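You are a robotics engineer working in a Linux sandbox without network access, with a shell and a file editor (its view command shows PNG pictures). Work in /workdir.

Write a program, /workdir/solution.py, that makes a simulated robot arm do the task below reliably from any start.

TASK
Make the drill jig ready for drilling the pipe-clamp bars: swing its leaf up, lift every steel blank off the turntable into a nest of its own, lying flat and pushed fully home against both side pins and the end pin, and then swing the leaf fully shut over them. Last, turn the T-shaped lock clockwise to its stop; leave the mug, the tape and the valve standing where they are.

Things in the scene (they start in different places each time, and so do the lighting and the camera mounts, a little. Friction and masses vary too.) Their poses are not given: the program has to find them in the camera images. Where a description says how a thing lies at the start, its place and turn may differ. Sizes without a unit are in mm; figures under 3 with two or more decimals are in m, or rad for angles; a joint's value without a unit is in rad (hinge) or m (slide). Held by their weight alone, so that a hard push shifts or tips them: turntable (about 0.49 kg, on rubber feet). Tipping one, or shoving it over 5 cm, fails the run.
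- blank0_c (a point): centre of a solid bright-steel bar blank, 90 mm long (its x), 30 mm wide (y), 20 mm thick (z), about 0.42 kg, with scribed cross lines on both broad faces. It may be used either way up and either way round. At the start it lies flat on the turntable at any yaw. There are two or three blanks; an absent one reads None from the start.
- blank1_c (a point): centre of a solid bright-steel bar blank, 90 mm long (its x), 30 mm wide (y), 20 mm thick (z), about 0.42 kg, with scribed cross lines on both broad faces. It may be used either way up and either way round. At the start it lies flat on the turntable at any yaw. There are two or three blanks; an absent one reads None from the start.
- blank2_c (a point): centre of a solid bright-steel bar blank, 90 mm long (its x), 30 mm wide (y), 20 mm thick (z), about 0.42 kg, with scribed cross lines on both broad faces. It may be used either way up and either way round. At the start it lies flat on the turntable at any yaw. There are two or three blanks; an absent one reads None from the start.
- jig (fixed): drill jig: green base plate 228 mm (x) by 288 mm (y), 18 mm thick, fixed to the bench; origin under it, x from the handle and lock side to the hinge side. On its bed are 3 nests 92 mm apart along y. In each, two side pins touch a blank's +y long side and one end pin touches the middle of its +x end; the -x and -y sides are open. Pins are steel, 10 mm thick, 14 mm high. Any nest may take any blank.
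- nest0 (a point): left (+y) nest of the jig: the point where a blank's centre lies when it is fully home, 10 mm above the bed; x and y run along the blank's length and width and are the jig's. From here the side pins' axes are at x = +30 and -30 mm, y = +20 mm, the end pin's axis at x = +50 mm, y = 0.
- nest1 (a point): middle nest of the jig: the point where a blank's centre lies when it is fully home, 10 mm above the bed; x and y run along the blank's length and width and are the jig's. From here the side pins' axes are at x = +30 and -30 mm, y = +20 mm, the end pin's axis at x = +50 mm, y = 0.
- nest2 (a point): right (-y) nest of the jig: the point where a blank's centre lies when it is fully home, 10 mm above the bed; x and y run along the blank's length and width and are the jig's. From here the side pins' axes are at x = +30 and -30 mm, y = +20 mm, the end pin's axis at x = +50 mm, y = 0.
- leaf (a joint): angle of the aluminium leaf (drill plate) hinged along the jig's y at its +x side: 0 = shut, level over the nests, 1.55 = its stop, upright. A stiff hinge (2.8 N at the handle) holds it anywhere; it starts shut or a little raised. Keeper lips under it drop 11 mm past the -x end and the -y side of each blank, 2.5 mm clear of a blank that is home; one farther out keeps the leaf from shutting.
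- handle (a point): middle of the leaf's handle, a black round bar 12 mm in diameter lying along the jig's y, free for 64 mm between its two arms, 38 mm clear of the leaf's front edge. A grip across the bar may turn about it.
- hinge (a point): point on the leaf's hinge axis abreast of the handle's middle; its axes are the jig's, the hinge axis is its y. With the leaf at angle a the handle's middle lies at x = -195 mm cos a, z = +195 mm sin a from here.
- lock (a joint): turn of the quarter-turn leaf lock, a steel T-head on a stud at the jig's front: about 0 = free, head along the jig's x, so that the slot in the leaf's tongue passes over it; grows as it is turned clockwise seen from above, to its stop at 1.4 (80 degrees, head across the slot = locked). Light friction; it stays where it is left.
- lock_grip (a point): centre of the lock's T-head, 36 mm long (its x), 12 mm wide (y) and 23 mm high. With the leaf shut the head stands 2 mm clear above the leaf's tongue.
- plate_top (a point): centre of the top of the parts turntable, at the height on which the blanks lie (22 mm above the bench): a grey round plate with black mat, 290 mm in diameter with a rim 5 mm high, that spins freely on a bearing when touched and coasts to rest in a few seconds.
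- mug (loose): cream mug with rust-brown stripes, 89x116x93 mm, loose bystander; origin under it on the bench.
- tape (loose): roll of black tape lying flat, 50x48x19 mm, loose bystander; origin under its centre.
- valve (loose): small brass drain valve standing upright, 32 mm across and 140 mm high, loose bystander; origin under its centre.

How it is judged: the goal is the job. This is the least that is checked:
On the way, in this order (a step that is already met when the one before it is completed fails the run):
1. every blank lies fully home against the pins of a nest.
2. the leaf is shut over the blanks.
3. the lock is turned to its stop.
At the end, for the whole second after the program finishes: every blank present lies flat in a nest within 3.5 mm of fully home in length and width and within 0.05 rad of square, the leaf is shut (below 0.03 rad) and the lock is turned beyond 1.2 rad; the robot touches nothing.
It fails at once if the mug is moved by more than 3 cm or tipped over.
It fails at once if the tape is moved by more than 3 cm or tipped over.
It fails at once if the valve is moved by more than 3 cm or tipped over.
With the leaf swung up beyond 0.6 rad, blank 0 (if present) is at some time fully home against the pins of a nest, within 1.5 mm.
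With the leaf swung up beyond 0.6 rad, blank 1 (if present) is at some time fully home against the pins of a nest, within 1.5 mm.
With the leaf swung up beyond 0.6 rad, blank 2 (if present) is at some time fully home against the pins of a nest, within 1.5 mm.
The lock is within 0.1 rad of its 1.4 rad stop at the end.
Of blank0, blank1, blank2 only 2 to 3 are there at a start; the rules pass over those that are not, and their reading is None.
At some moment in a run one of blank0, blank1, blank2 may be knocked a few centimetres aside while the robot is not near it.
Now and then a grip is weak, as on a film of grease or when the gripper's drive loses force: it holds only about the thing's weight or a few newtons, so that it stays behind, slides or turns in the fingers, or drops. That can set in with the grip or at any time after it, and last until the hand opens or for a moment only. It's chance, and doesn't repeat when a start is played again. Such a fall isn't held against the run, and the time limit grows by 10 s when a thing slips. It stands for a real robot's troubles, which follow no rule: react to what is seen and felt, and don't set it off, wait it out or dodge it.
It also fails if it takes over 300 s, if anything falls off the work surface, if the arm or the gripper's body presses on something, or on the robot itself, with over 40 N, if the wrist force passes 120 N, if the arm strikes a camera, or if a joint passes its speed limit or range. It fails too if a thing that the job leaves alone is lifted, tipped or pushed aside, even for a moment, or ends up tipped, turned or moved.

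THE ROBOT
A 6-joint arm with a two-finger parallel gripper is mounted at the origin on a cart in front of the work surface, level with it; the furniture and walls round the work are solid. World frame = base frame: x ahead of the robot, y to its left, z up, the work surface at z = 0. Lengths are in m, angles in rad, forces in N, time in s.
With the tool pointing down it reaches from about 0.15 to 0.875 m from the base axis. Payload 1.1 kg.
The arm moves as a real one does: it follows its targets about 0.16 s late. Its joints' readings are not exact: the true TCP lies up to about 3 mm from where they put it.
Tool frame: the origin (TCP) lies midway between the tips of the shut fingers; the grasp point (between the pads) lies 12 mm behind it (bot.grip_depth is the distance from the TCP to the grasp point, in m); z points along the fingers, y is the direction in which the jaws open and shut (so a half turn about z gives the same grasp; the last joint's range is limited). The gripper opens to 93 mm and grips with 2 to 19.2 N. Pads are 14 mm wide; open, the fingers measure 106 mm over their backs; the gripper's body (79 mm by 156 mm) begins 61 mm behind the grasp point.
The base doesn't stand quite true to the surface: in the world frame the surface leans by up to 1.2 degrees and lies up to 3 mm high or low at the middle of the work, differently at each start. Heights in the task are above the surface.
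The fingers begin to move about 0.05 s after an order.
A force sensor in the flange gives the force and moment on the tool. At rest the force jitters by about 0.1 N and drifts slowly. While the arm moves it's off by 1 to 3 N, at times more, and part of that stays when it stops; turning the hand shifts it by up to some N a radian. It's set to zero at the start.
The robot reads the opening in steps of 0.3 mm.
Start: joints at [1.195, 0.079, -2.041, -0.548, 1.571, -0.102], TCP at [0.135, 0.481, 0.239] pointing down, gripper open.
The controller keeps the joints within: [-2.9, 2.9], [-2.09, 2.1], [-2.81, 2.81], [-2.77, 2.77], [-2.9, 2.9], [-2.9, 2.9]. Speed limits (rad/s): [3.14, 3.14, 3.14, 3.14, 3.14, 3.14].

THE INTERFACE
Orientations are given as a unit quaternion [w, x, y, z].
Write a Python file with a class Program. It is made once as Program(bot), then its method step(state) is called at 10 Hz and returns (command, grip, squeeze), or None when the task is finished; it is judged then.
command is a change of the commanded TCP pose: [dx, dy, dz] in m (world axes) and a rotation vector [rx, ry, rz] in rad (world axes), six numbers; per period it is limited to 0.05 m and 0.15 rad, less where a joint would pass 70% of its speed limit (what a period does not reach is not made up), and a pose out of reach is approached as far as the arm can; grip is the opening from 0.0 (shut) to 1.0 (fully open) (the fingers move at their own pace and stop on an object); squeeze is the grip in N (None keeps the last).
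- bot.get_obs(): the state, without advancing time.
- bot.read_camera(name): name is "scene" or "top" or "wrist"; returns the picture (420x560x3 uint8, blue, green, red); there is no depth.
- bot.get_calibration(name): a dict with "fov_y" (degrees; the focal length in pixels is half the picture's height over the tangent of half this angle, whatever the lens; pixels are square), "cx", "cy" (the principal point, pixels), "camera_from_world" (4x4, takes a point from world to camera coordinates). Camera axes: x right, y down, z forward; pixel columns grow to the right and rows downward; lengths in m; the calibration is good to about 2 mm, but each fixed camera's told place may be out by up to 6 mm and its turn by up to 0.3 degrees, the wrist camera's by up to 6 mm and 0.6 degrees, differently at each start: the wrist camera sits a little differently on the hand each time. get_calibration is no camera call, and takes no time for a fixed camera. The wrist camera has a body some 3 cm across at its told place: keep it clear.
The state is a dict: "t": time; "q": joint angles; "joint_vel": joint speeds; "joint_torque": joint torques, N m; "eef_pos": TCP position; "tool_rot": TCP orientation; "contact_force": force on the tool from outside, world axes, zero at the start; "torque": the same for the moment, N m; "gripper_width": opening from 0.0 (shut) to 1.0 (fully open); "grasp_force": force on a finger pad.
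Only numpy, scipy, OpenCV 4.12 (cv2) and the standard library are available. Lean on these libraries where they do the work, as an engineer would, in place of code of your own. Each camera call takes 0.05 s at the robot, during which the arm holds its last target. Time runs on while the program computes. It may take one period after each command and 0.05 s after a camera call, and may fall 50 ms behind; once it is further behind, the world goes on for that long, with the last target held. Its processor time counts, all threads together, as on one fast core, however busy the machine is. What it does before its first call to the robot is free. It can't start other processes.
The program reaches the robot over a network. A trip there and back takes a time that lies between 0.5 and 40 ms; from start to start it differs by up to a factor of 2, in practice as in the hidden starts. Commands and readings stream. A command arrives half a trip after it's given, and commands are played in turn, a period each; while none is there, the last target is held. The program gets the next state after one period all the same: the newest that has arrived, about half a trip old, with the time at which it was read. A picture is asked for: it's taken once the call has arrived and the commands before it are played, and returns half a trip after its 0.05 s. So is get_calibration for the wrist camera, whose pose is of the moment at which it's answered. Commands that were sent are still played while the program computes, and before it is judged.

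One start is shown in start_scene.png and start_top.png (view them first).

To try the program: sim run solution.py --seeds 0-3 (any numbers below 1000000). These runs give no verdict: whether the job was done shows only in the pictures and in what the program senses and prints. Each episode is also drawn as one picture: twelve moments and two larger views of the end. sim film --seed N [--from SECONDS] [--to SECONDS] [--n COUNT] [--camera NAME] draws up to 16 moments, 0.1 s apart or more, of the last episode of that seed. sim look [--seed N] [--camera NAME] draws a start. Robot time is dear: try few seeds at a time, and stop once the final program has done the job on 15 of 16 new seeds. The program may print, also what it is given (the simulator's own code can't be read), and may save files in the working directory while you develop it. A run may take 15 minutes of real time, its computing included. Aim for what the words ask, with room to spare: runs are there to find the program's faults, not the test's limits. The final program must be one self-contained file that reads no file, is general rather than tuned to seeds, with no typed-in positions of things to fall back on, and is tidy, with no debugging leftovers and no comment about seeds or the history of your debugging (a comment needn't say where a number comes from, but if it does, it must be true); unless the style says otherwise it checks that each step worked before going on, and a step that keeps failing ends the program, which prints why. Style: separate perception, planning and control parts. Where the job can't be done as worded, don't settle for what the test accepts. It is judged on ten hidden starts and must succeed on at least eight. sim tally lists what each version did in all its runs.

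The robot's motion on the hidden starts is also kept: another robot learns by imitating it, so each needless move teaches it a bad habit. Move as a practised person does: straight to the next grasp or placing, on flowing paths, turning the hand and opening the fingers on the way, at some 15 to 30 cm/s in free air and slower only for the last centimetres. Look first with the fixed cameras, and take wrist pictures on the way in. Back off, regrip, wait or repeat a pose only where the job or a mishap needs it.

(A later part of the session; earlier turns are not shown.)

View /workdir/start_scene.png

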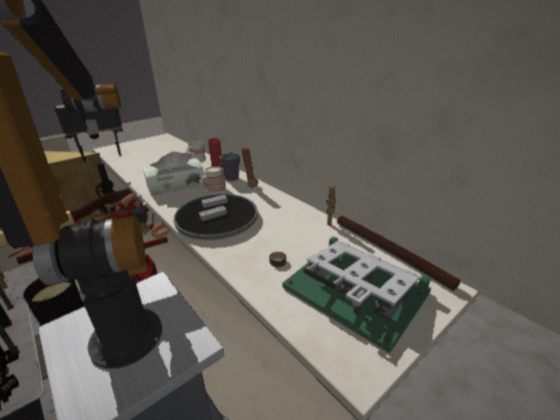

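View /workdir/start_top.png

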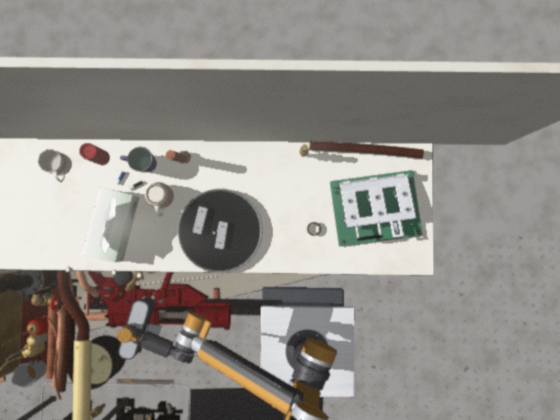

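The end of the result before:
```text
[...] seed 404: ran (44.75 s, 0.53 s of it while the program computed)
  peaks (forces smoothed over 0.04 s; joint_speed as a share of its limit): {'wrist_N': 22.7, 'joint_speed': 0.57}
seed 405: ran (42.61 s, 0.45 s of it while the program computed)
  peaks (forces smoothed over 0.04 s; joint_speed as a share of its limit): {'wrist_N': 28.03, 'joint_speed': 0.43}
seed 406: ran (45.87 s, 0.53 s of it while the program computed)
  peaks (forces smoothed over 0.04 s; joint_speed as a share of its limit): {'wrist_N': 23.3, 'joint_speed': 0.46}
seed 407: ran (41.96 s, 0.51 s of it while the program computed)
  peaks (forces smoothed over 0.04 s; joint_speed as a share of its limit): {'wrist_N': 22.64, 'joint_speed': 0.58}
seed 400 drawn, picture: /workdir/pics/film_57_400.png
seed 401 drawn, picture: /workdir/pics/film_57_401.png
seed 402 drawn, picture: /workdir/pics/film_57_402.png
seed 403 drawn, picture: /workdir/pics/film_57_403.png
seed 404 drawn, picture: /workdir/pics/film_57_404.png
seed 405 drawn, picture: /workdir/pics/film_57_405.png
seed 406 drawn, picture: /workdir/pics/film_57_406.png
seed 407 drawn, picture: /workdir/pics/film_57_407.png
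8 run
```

```bash
cd /workdir && cat > ends.py <<'E'
import sys,glob,cv2,numpy as np
ims=[]
for s in range(int(sys.argv[1]),int(sys.argv[2])+1):
    f=sorted(glob.glob('pics/film_*_%d.png'%s))[-1];im=cv2.imread(f)[675:].copy();im=cv2.resize(im,None,fx=.85,fy=.85,interpolation=cv2.INTER_AREA);cv2.putText(im,str(s),(5,50),0,1,(0,0,255),2);ims.append(im)
if len(ims)%2:ims.append(0*ims[0])
cv2.imwrite('m1.png',np.vstack([np.hstack(ims[i:i+2]) for i in range(0,len(ims),2)]))
E
python3 ends.py 400 407
```

View /workdir/m1.png

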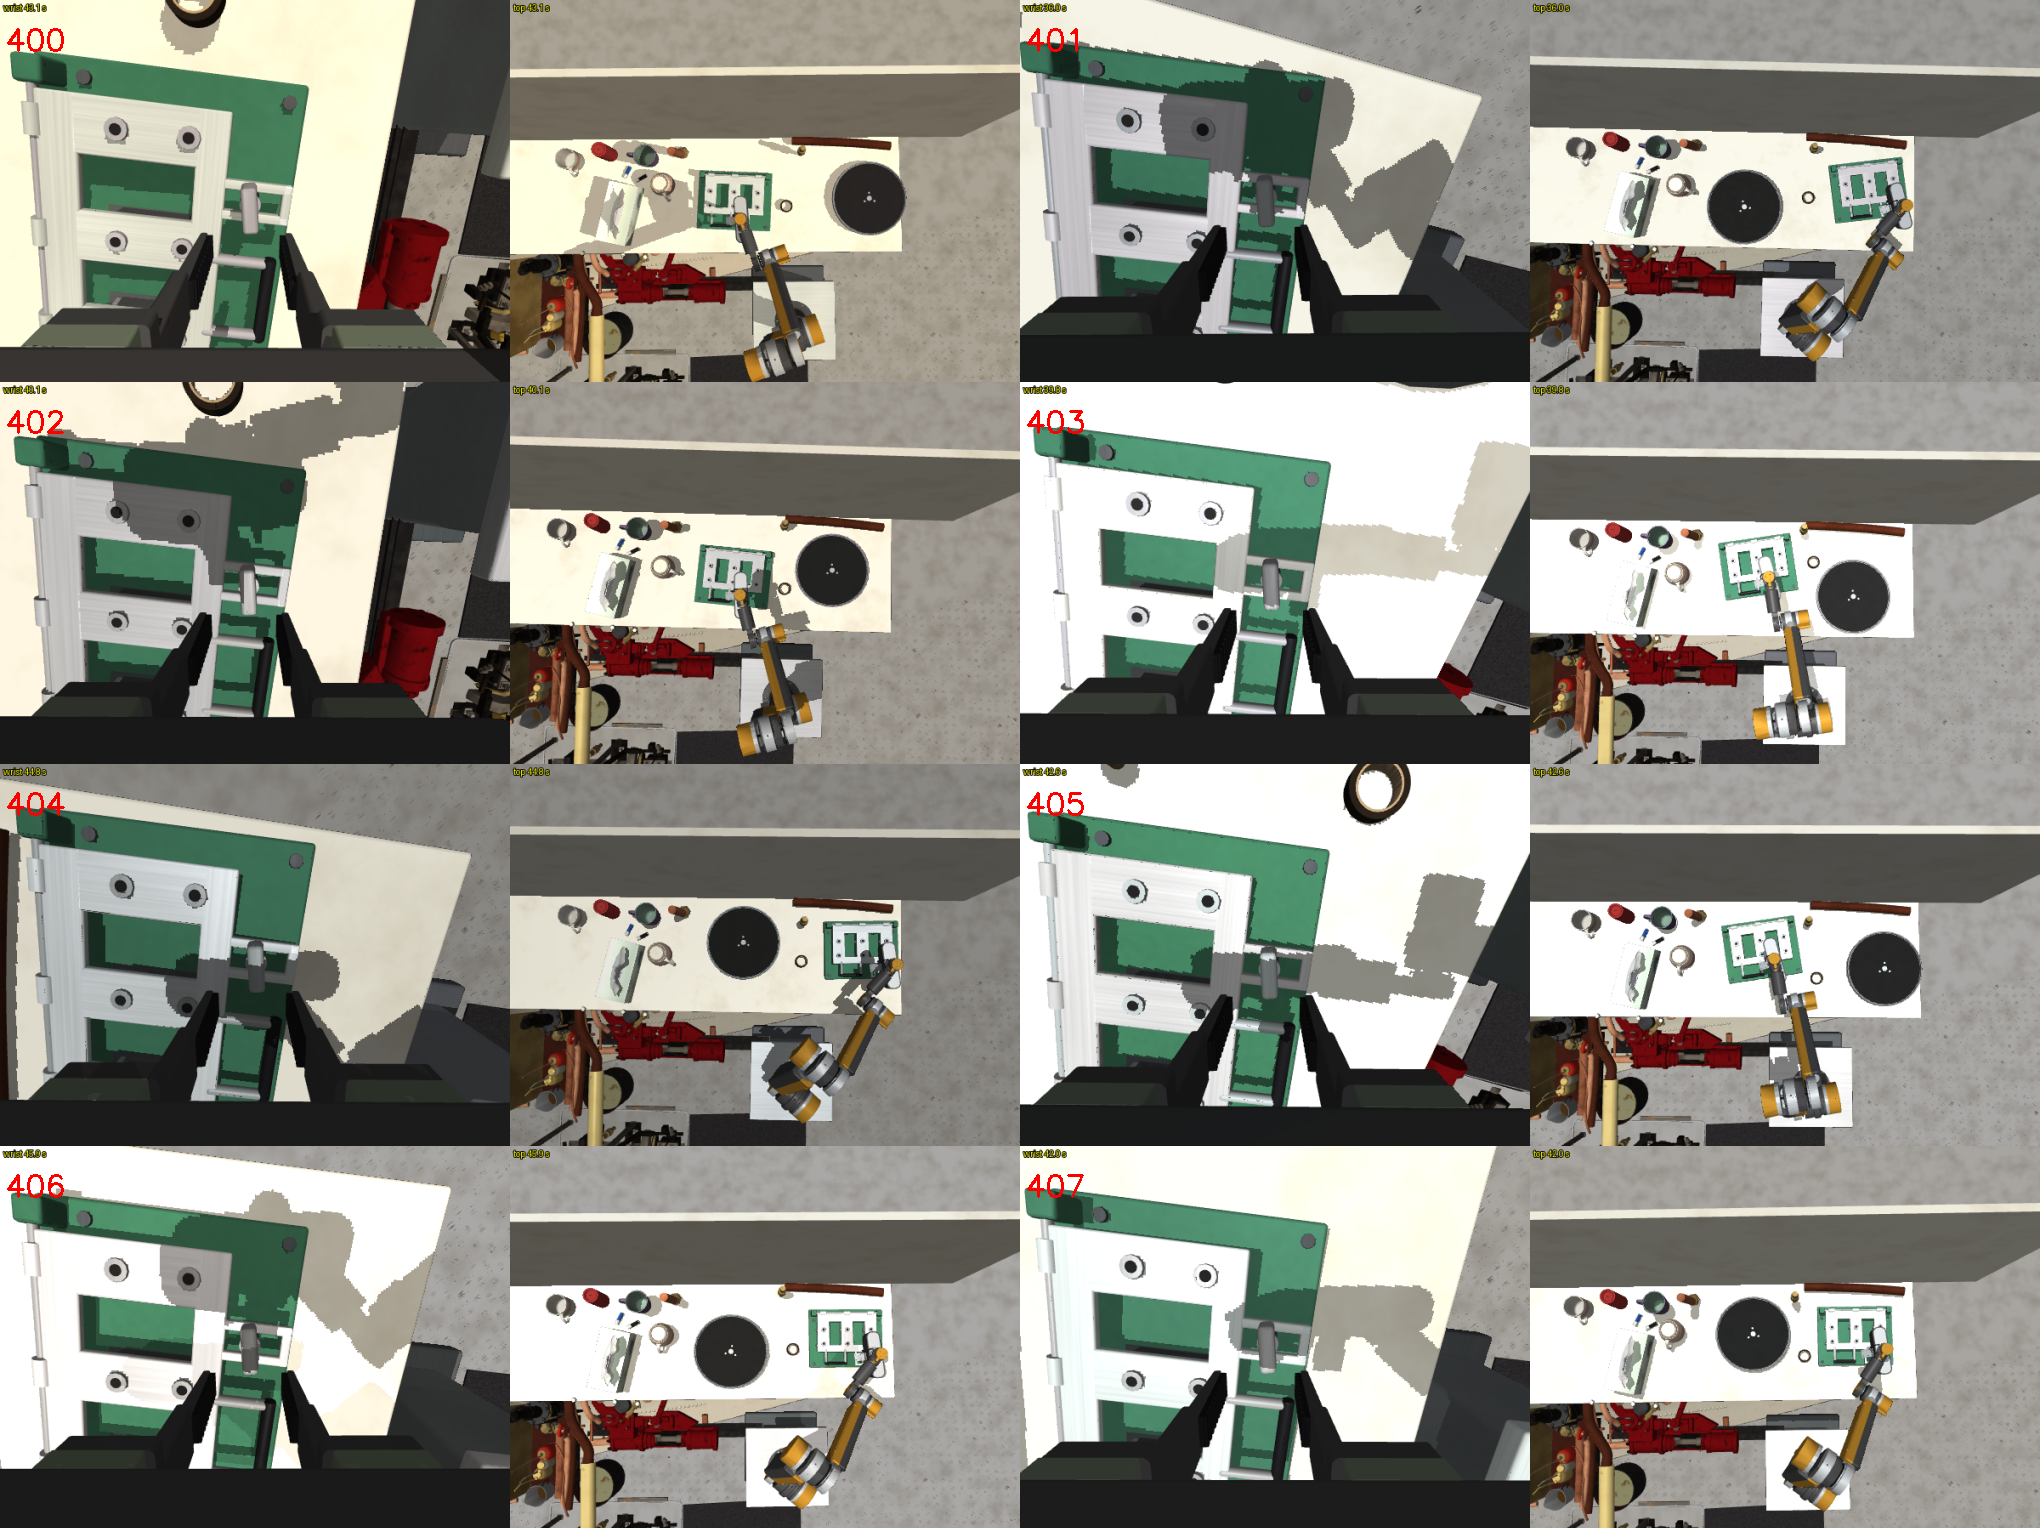

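```bash
cd /workdir && sim run solution.py --seeds 408-415 | grep -v drawn; python3 ends.py 408 415; sim tally | tail -4
```

View /workdir/m1.png

```text
seed 408: ran (34.49 s, 0.48 s of it while the program computed)
  peaks (forces smoothed over 0.04 s; joint_speed as a share of its limit): {'wrist_N': 23.2, 'joint_speed': 0.43}
seed 409: ran (41.05 s, 0.45 s of it while the program computed)
  peaks (forces smoothed over 0.04 s; joint_speed as a share of its limit): {'wrist_N': 22.97, 'joint_speed': 0.44}
seed 410: ran (35.88 s, 0.47 s of it while the program computed)
  peaks (forces smoothed over 0.04 s; joint_speed as a share of its limit): {'wrist_N': 22.14, 'joint_speed': 0.58}
  printed:
    The blank slipped from the fingers.
seed 411: ran (52.28 s, 0.49 s of it while the program computed)
  peaks (forces smoothed over 0.04 s; joint_speed as a share of its limit): {'wrist_N': 24.68, 'joint_speed': 0.46}
seed 412: ran (34.89 s, 0.44 s of it while the program computed)
  peaks (forces smoothed over 0.04 s; joint_speed as a share of its limit): {'wrist_N': 22.09, 'joint_speed': 0.47}
seed 413: ran (42.99 s, 0.4 s of it while the program computed)
  peaks (forces smoothed over 0.04 s; joint_speed as a share of its limit): {'wrist_N': 23.61, 'joint_speed': 0.47}
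seed 414: ran (44.38 s, 0.41 s of it while the program computed)
  peaks (forces smoothed over 0.04 s; joint_speed as a share of its limit): {'wrist_N': 22.54, 'joint_speed': 0.43}
seed 415: ran (44.97 s, 0.4 s of it while the program computed)
  peaks (forces smoothed over 0.04 s; joint_speed as a share of its limit): {'wrist_N': 22.75, 'joint_speed': 0.5}
8 run
version 10, dev.py: 6 runs, on seeds 200-205; peak wrist force 23 N, highest fall 0 mm, largest shift of a thing to be left alone 0 mm
version 11, solution.py: 8 runs, on seeds 300-307; peak wrist force 36 N, highest fall 0 mm, largest shift of a thing to be left alone 0 mm
version 12, dev.py: 1 runs, on seeds 304; peak wrist force 23 N, highest fall 0 mm, largest shift of a thing to be left alone 0 mm
version 13, solution.py as it stands: 16 runs, on seeds 400-415; peak wrist force 29 N, highest fall 0 mm, largest shift of a thing to be left alone 4 mm
```

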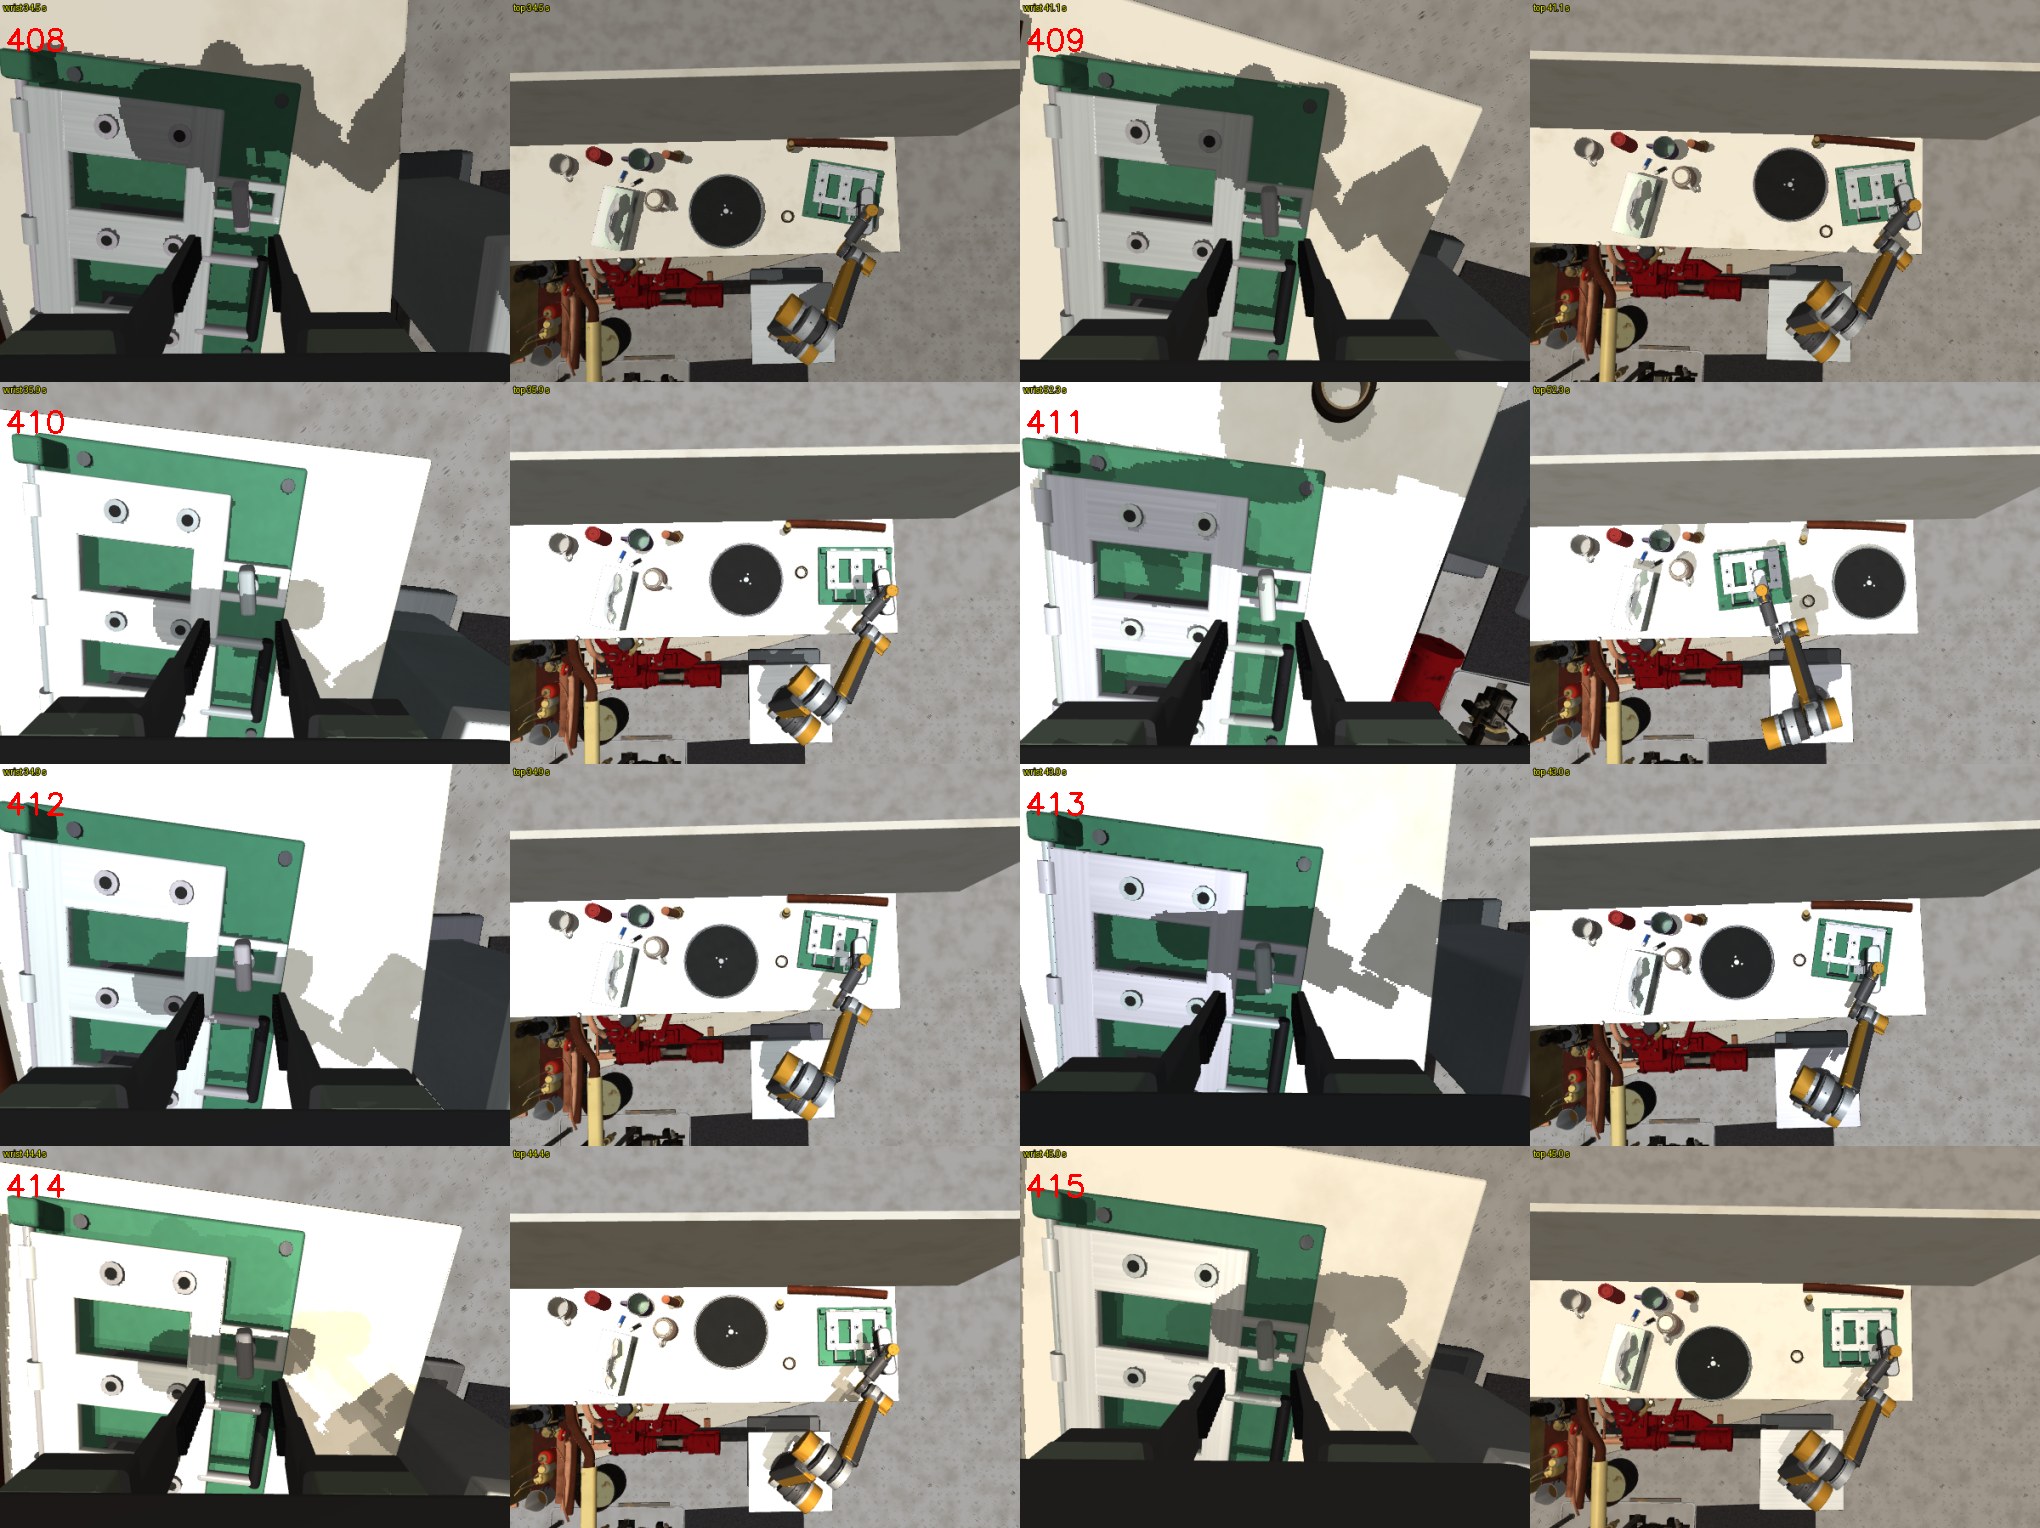

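```bash
cd /workdir && sim film --seed 415 --from 0 --to 44.9 --n 2 --camera top; python3 -c "
import cv2,glob
for f in glob.glob('pics/part_*415*'):print(f,cv2.imread(f).shape)"; sim film --help 2>&1 | head -20
```

```text
picture: /workdir/pics/part_1_415.png
pics/part_1_415.png (450, 1200, 3)
usage: sim film [-h] [--seed SEED] [--from START] [--to STOP] [--n N]
                [--camera CAMERA]

options:
  -h, --help       show this help message and exit
  --seed SEED
  --from START
  --to STOP
  --n N
  --camera CAMERA
```

```bash
cd /workdir && cat > df.py <<'E'
import subprocess,cv2,numpy as np,sys
T={400:43,401:35.9,402:40,403:39.7,404:44.6,405:42.5,406:45.8,407:41.9,408:34.4,409:41,410:35.8,411:52.2,412:34.8,413:42.9,414:44.3,415:44.9}
ims=[]
for s,t in T.items():
    f=subprocess.run(f'sim film --seed {s} --from 0 --to {t} --n 2 --camera top',shell=True,capture_output=True,text=True).stdout.split()[-1]
    im=cv2.imread(f);a,b=im[:,:600],im[:,600:]
    d=np.clip(128+2*(b.astype(int)-a),0,255).astype(np.uint8);o=cv2.addWeighted(d,.8,a,.2,0)[140:310,30:480];o=cv2.resize(o,None,fx=1.6,fy=1.6);cv2.putText(o,str(s),(5,25),0,.8,(0,0,255),2);ims.append(o)
ims+=[0*ims[0]]*2
cv2.imwrite('m1.png',np.vstack([np.hstack(ims[i:i+3]) for i in range(0,18,3)]))
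E
python3 df.py
```

View /workdir/m1.png

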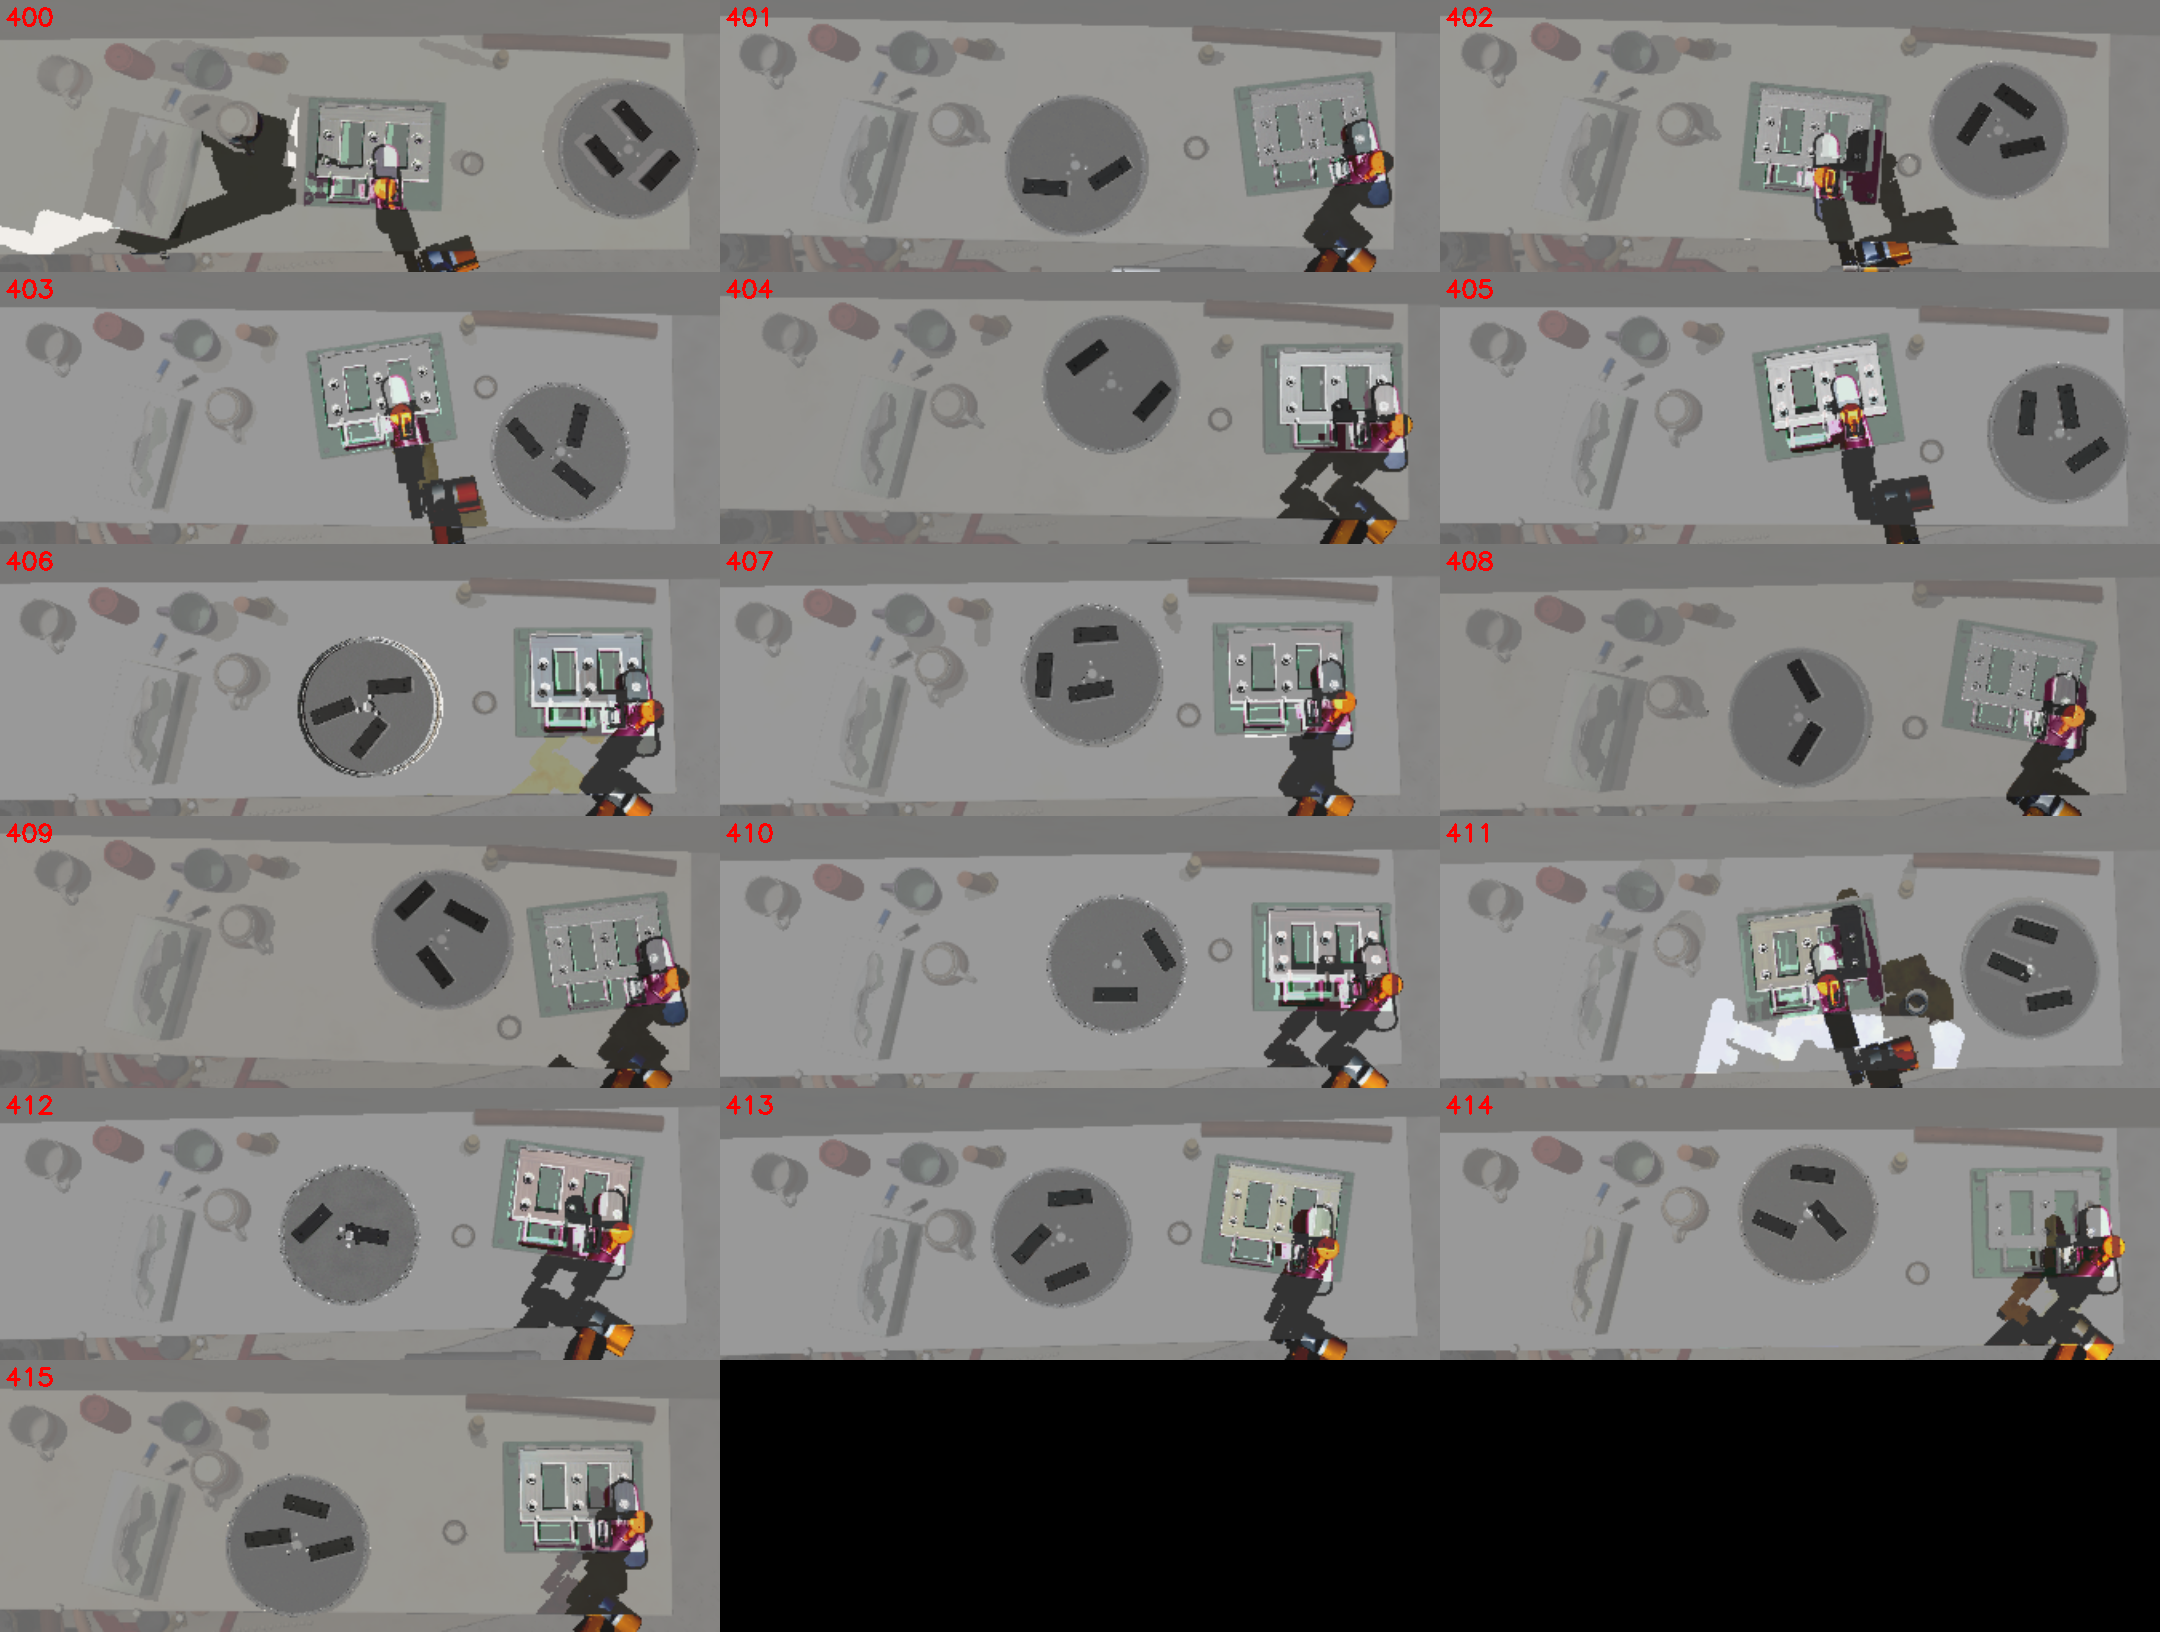

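```bash
cd /workdir && cat > df2.py <<'E'
import subprocess,cv2,numpy as np
ims=[]
for a,b in((0,9),(9,12),(12,17),(17,21),(21,26),(26,32)):
    f=subprocess.run(f'sim film --seed 406 --from {a} --to {b} --n 2 --camera top',shell=True,capture_output=True,text=True).stdout.split()[-1]
    im=cv2.imread(f);p,q=im[:,:600],im[:,600:]
    d=np.clip(128+2*(q.astype(int)-p),0,255).astype(np.uint8);o=cv2.resize(cv2.addWeighted(d,.8,p,.2,0)[160:310,190:440],None,fx=2.4,fy=2.4);cv2.putText(o,f'{a}-{b}',(5,25),0,.8,(0,0,255),2);ims.append(o)
cv2.imwrite('m1.png',np.vstack([np.hstack(ims[i:i+3]) for i in (0,3)]))
E
python3 df2.py
```

View /workdir/m1.png

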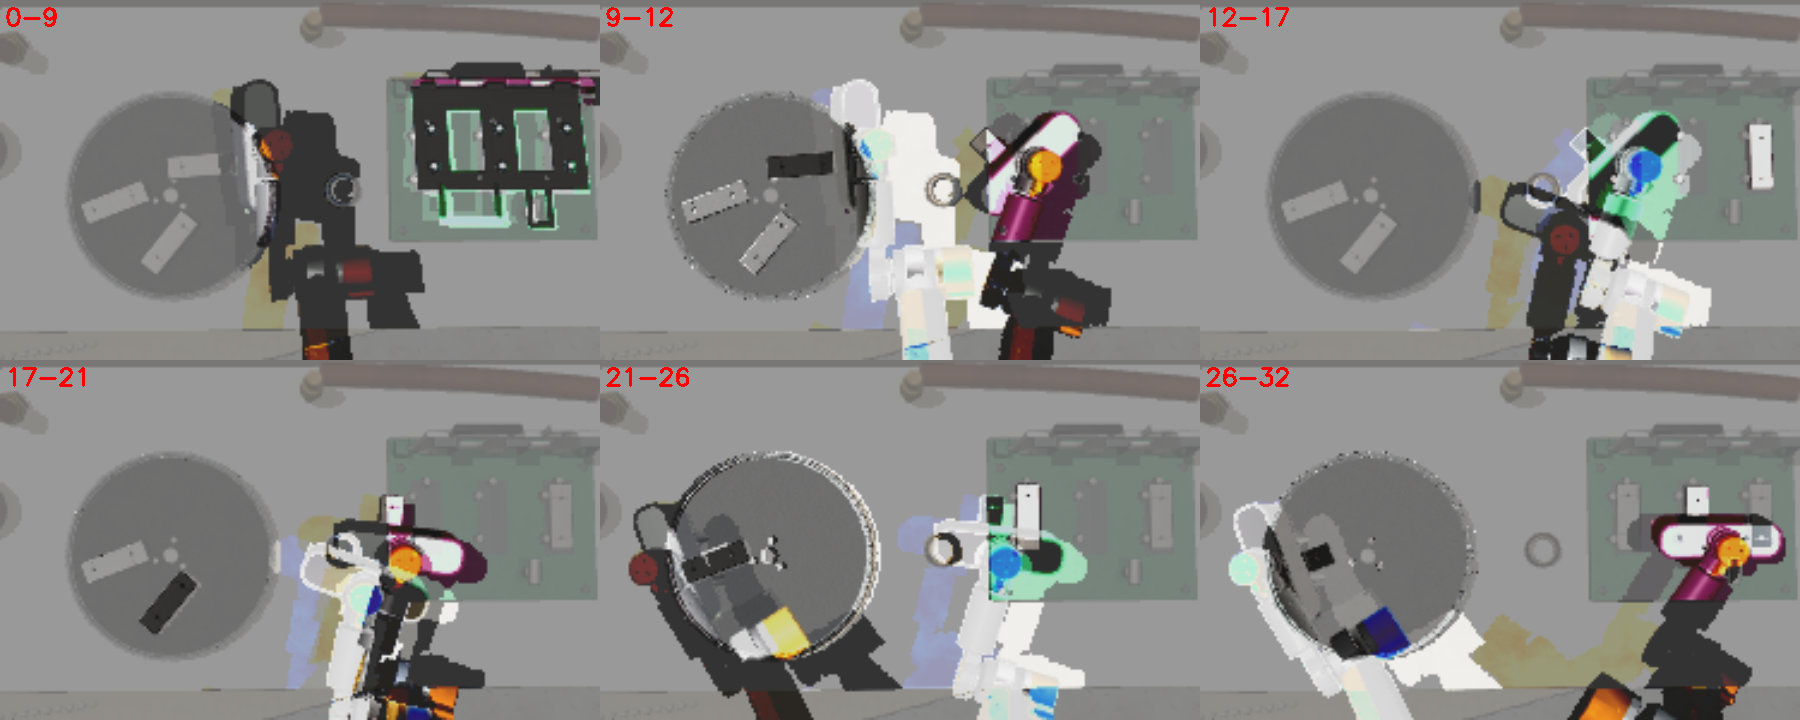

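```bash
cd /workdir && sed -i 's/((0,9),(9,12),(12,17),(17,21),(21,26),(26,32))/((21,22),(22,23),(23,24),(24,24.7),(24.7,25.4),(25.4,26))/' df2.py && python3 df2.py; md5sum solution.py; grep -n -i "seed\|DBG\|debug\|open(" solution.py; grep -n "^import\|^from" solution.py; sim tally
```

View /workdir/m1.png

```text
b96d89795e277c140915129bd23009b0  solution.py
9:from functools import cached_property
10:from itertools import product
12:import cv2
13:import numpy as np
14:from scipy.interpolate import BSpline
15:from scipy.optimize import least_squares
16:from scipy.spatial.transform import Rotation
versions 1-1: 11 runs
version 2, p1.py: 1 runs, on seeds 0; peak wrist force 1 N, highest fall 0 mm, largest shift of a thing to be left alone 0 mm
version 3, p2.py: 1 runs, on seeds 0; peak wrist force 36 N, highest fall 0 mm, largest shift of a thing to be left alone 0 mm
version 4, dev.py: 1 runs, on seeds 0; peak wrist force 24 N, highest fall 0 mm, largest shift of a thing to be left alone 0 mm
version 5, dev.py: 4 runs, on seeds 1-2,4,11; peak wrist force 33 N, highest fall 0 mm, largest shift of a thing to be left alone 0 mm
version 6, dev.py: 6 runs, on seeds 1,10-11,13,20,23; peak wrist force 31 N, highest fall 0 mm, largest shift of a thing to be left alone 0 mm
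version 7, dev.py: 4 runs, on seeds 100-103; peak wrist force 34 N, highest fall 76 mm, largest shift of a thing to be left alone 0 mm
version 8, dev.py: 3 runs, on seeds 100-102; peak wrist force 74 N, highest fall 66 mm, largest shift of a thing to be left alone 7 mm
version 9, dev.py: 3 runs, on seeds 100-101,103; peak wrist force 26 N, highest fall 66 mm, largest shift of a thing to be left alone 0 mm
version 10, dev.py: 6 runs, on seeds 200-205; peak wrist force 23 N, highest fall 0 mm, largest shift of a thing to be left alone 0 mm
version 11, solution.py: 8 runs, on seeds 300-307; peak wrist force 36 N, highest fall 0 mm, largest shift of a thing to be left alone 0 mm
version 12, dev.py: 1 runs, on seeds 304; peak wrist force 23 N, highest fall 0 mm, largest shift of a thing to be left alone 0 mm
version 13, solution.py as it stands: 16 runs, on seeds 400-415; peak wrist force 29 N, highest fall 0 mm, largest shift of a thing to be left alone 4 mm
```

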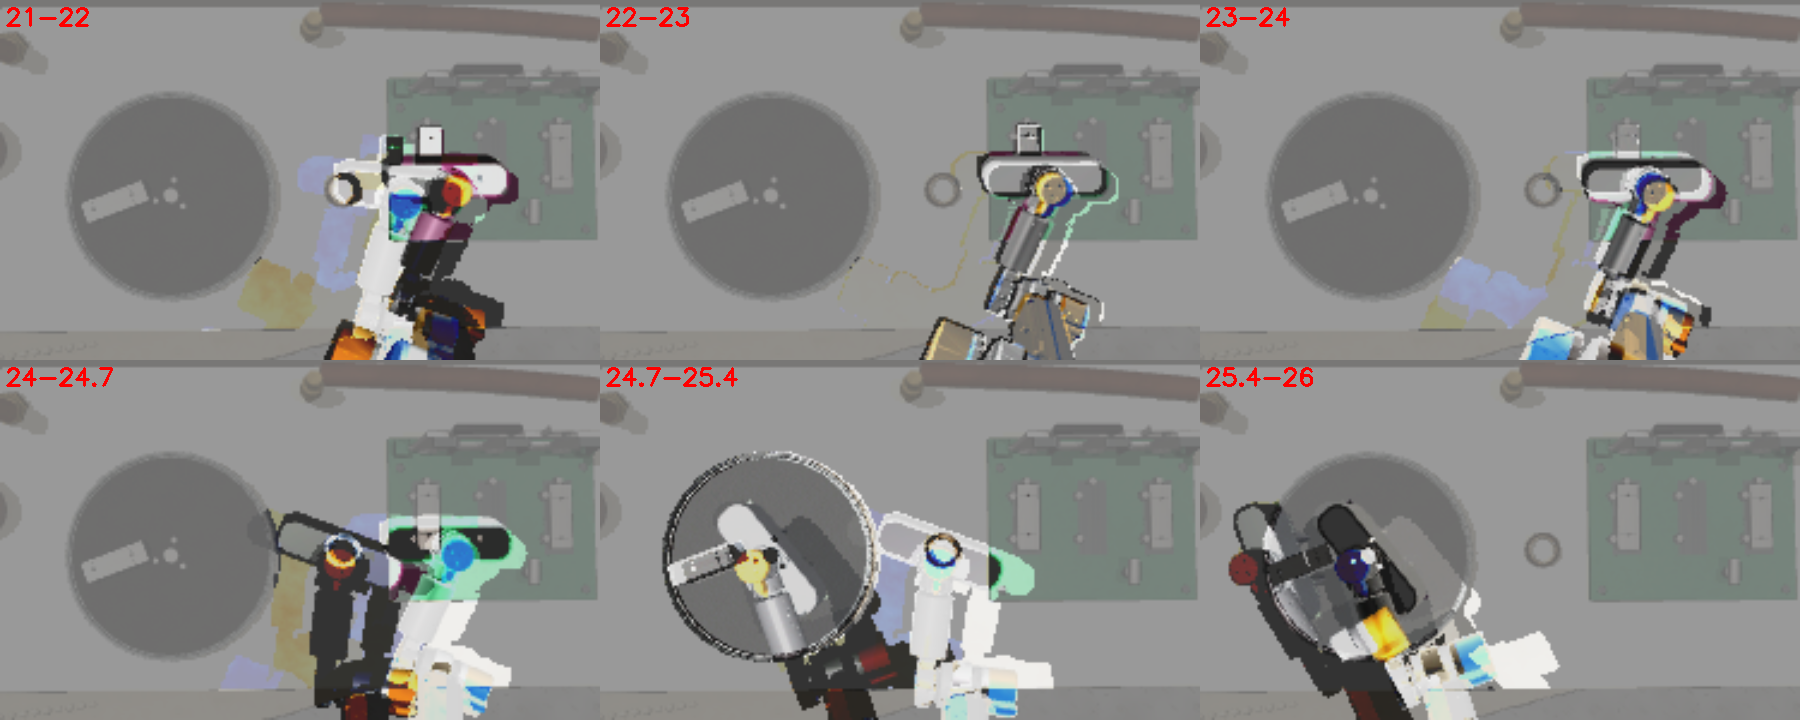

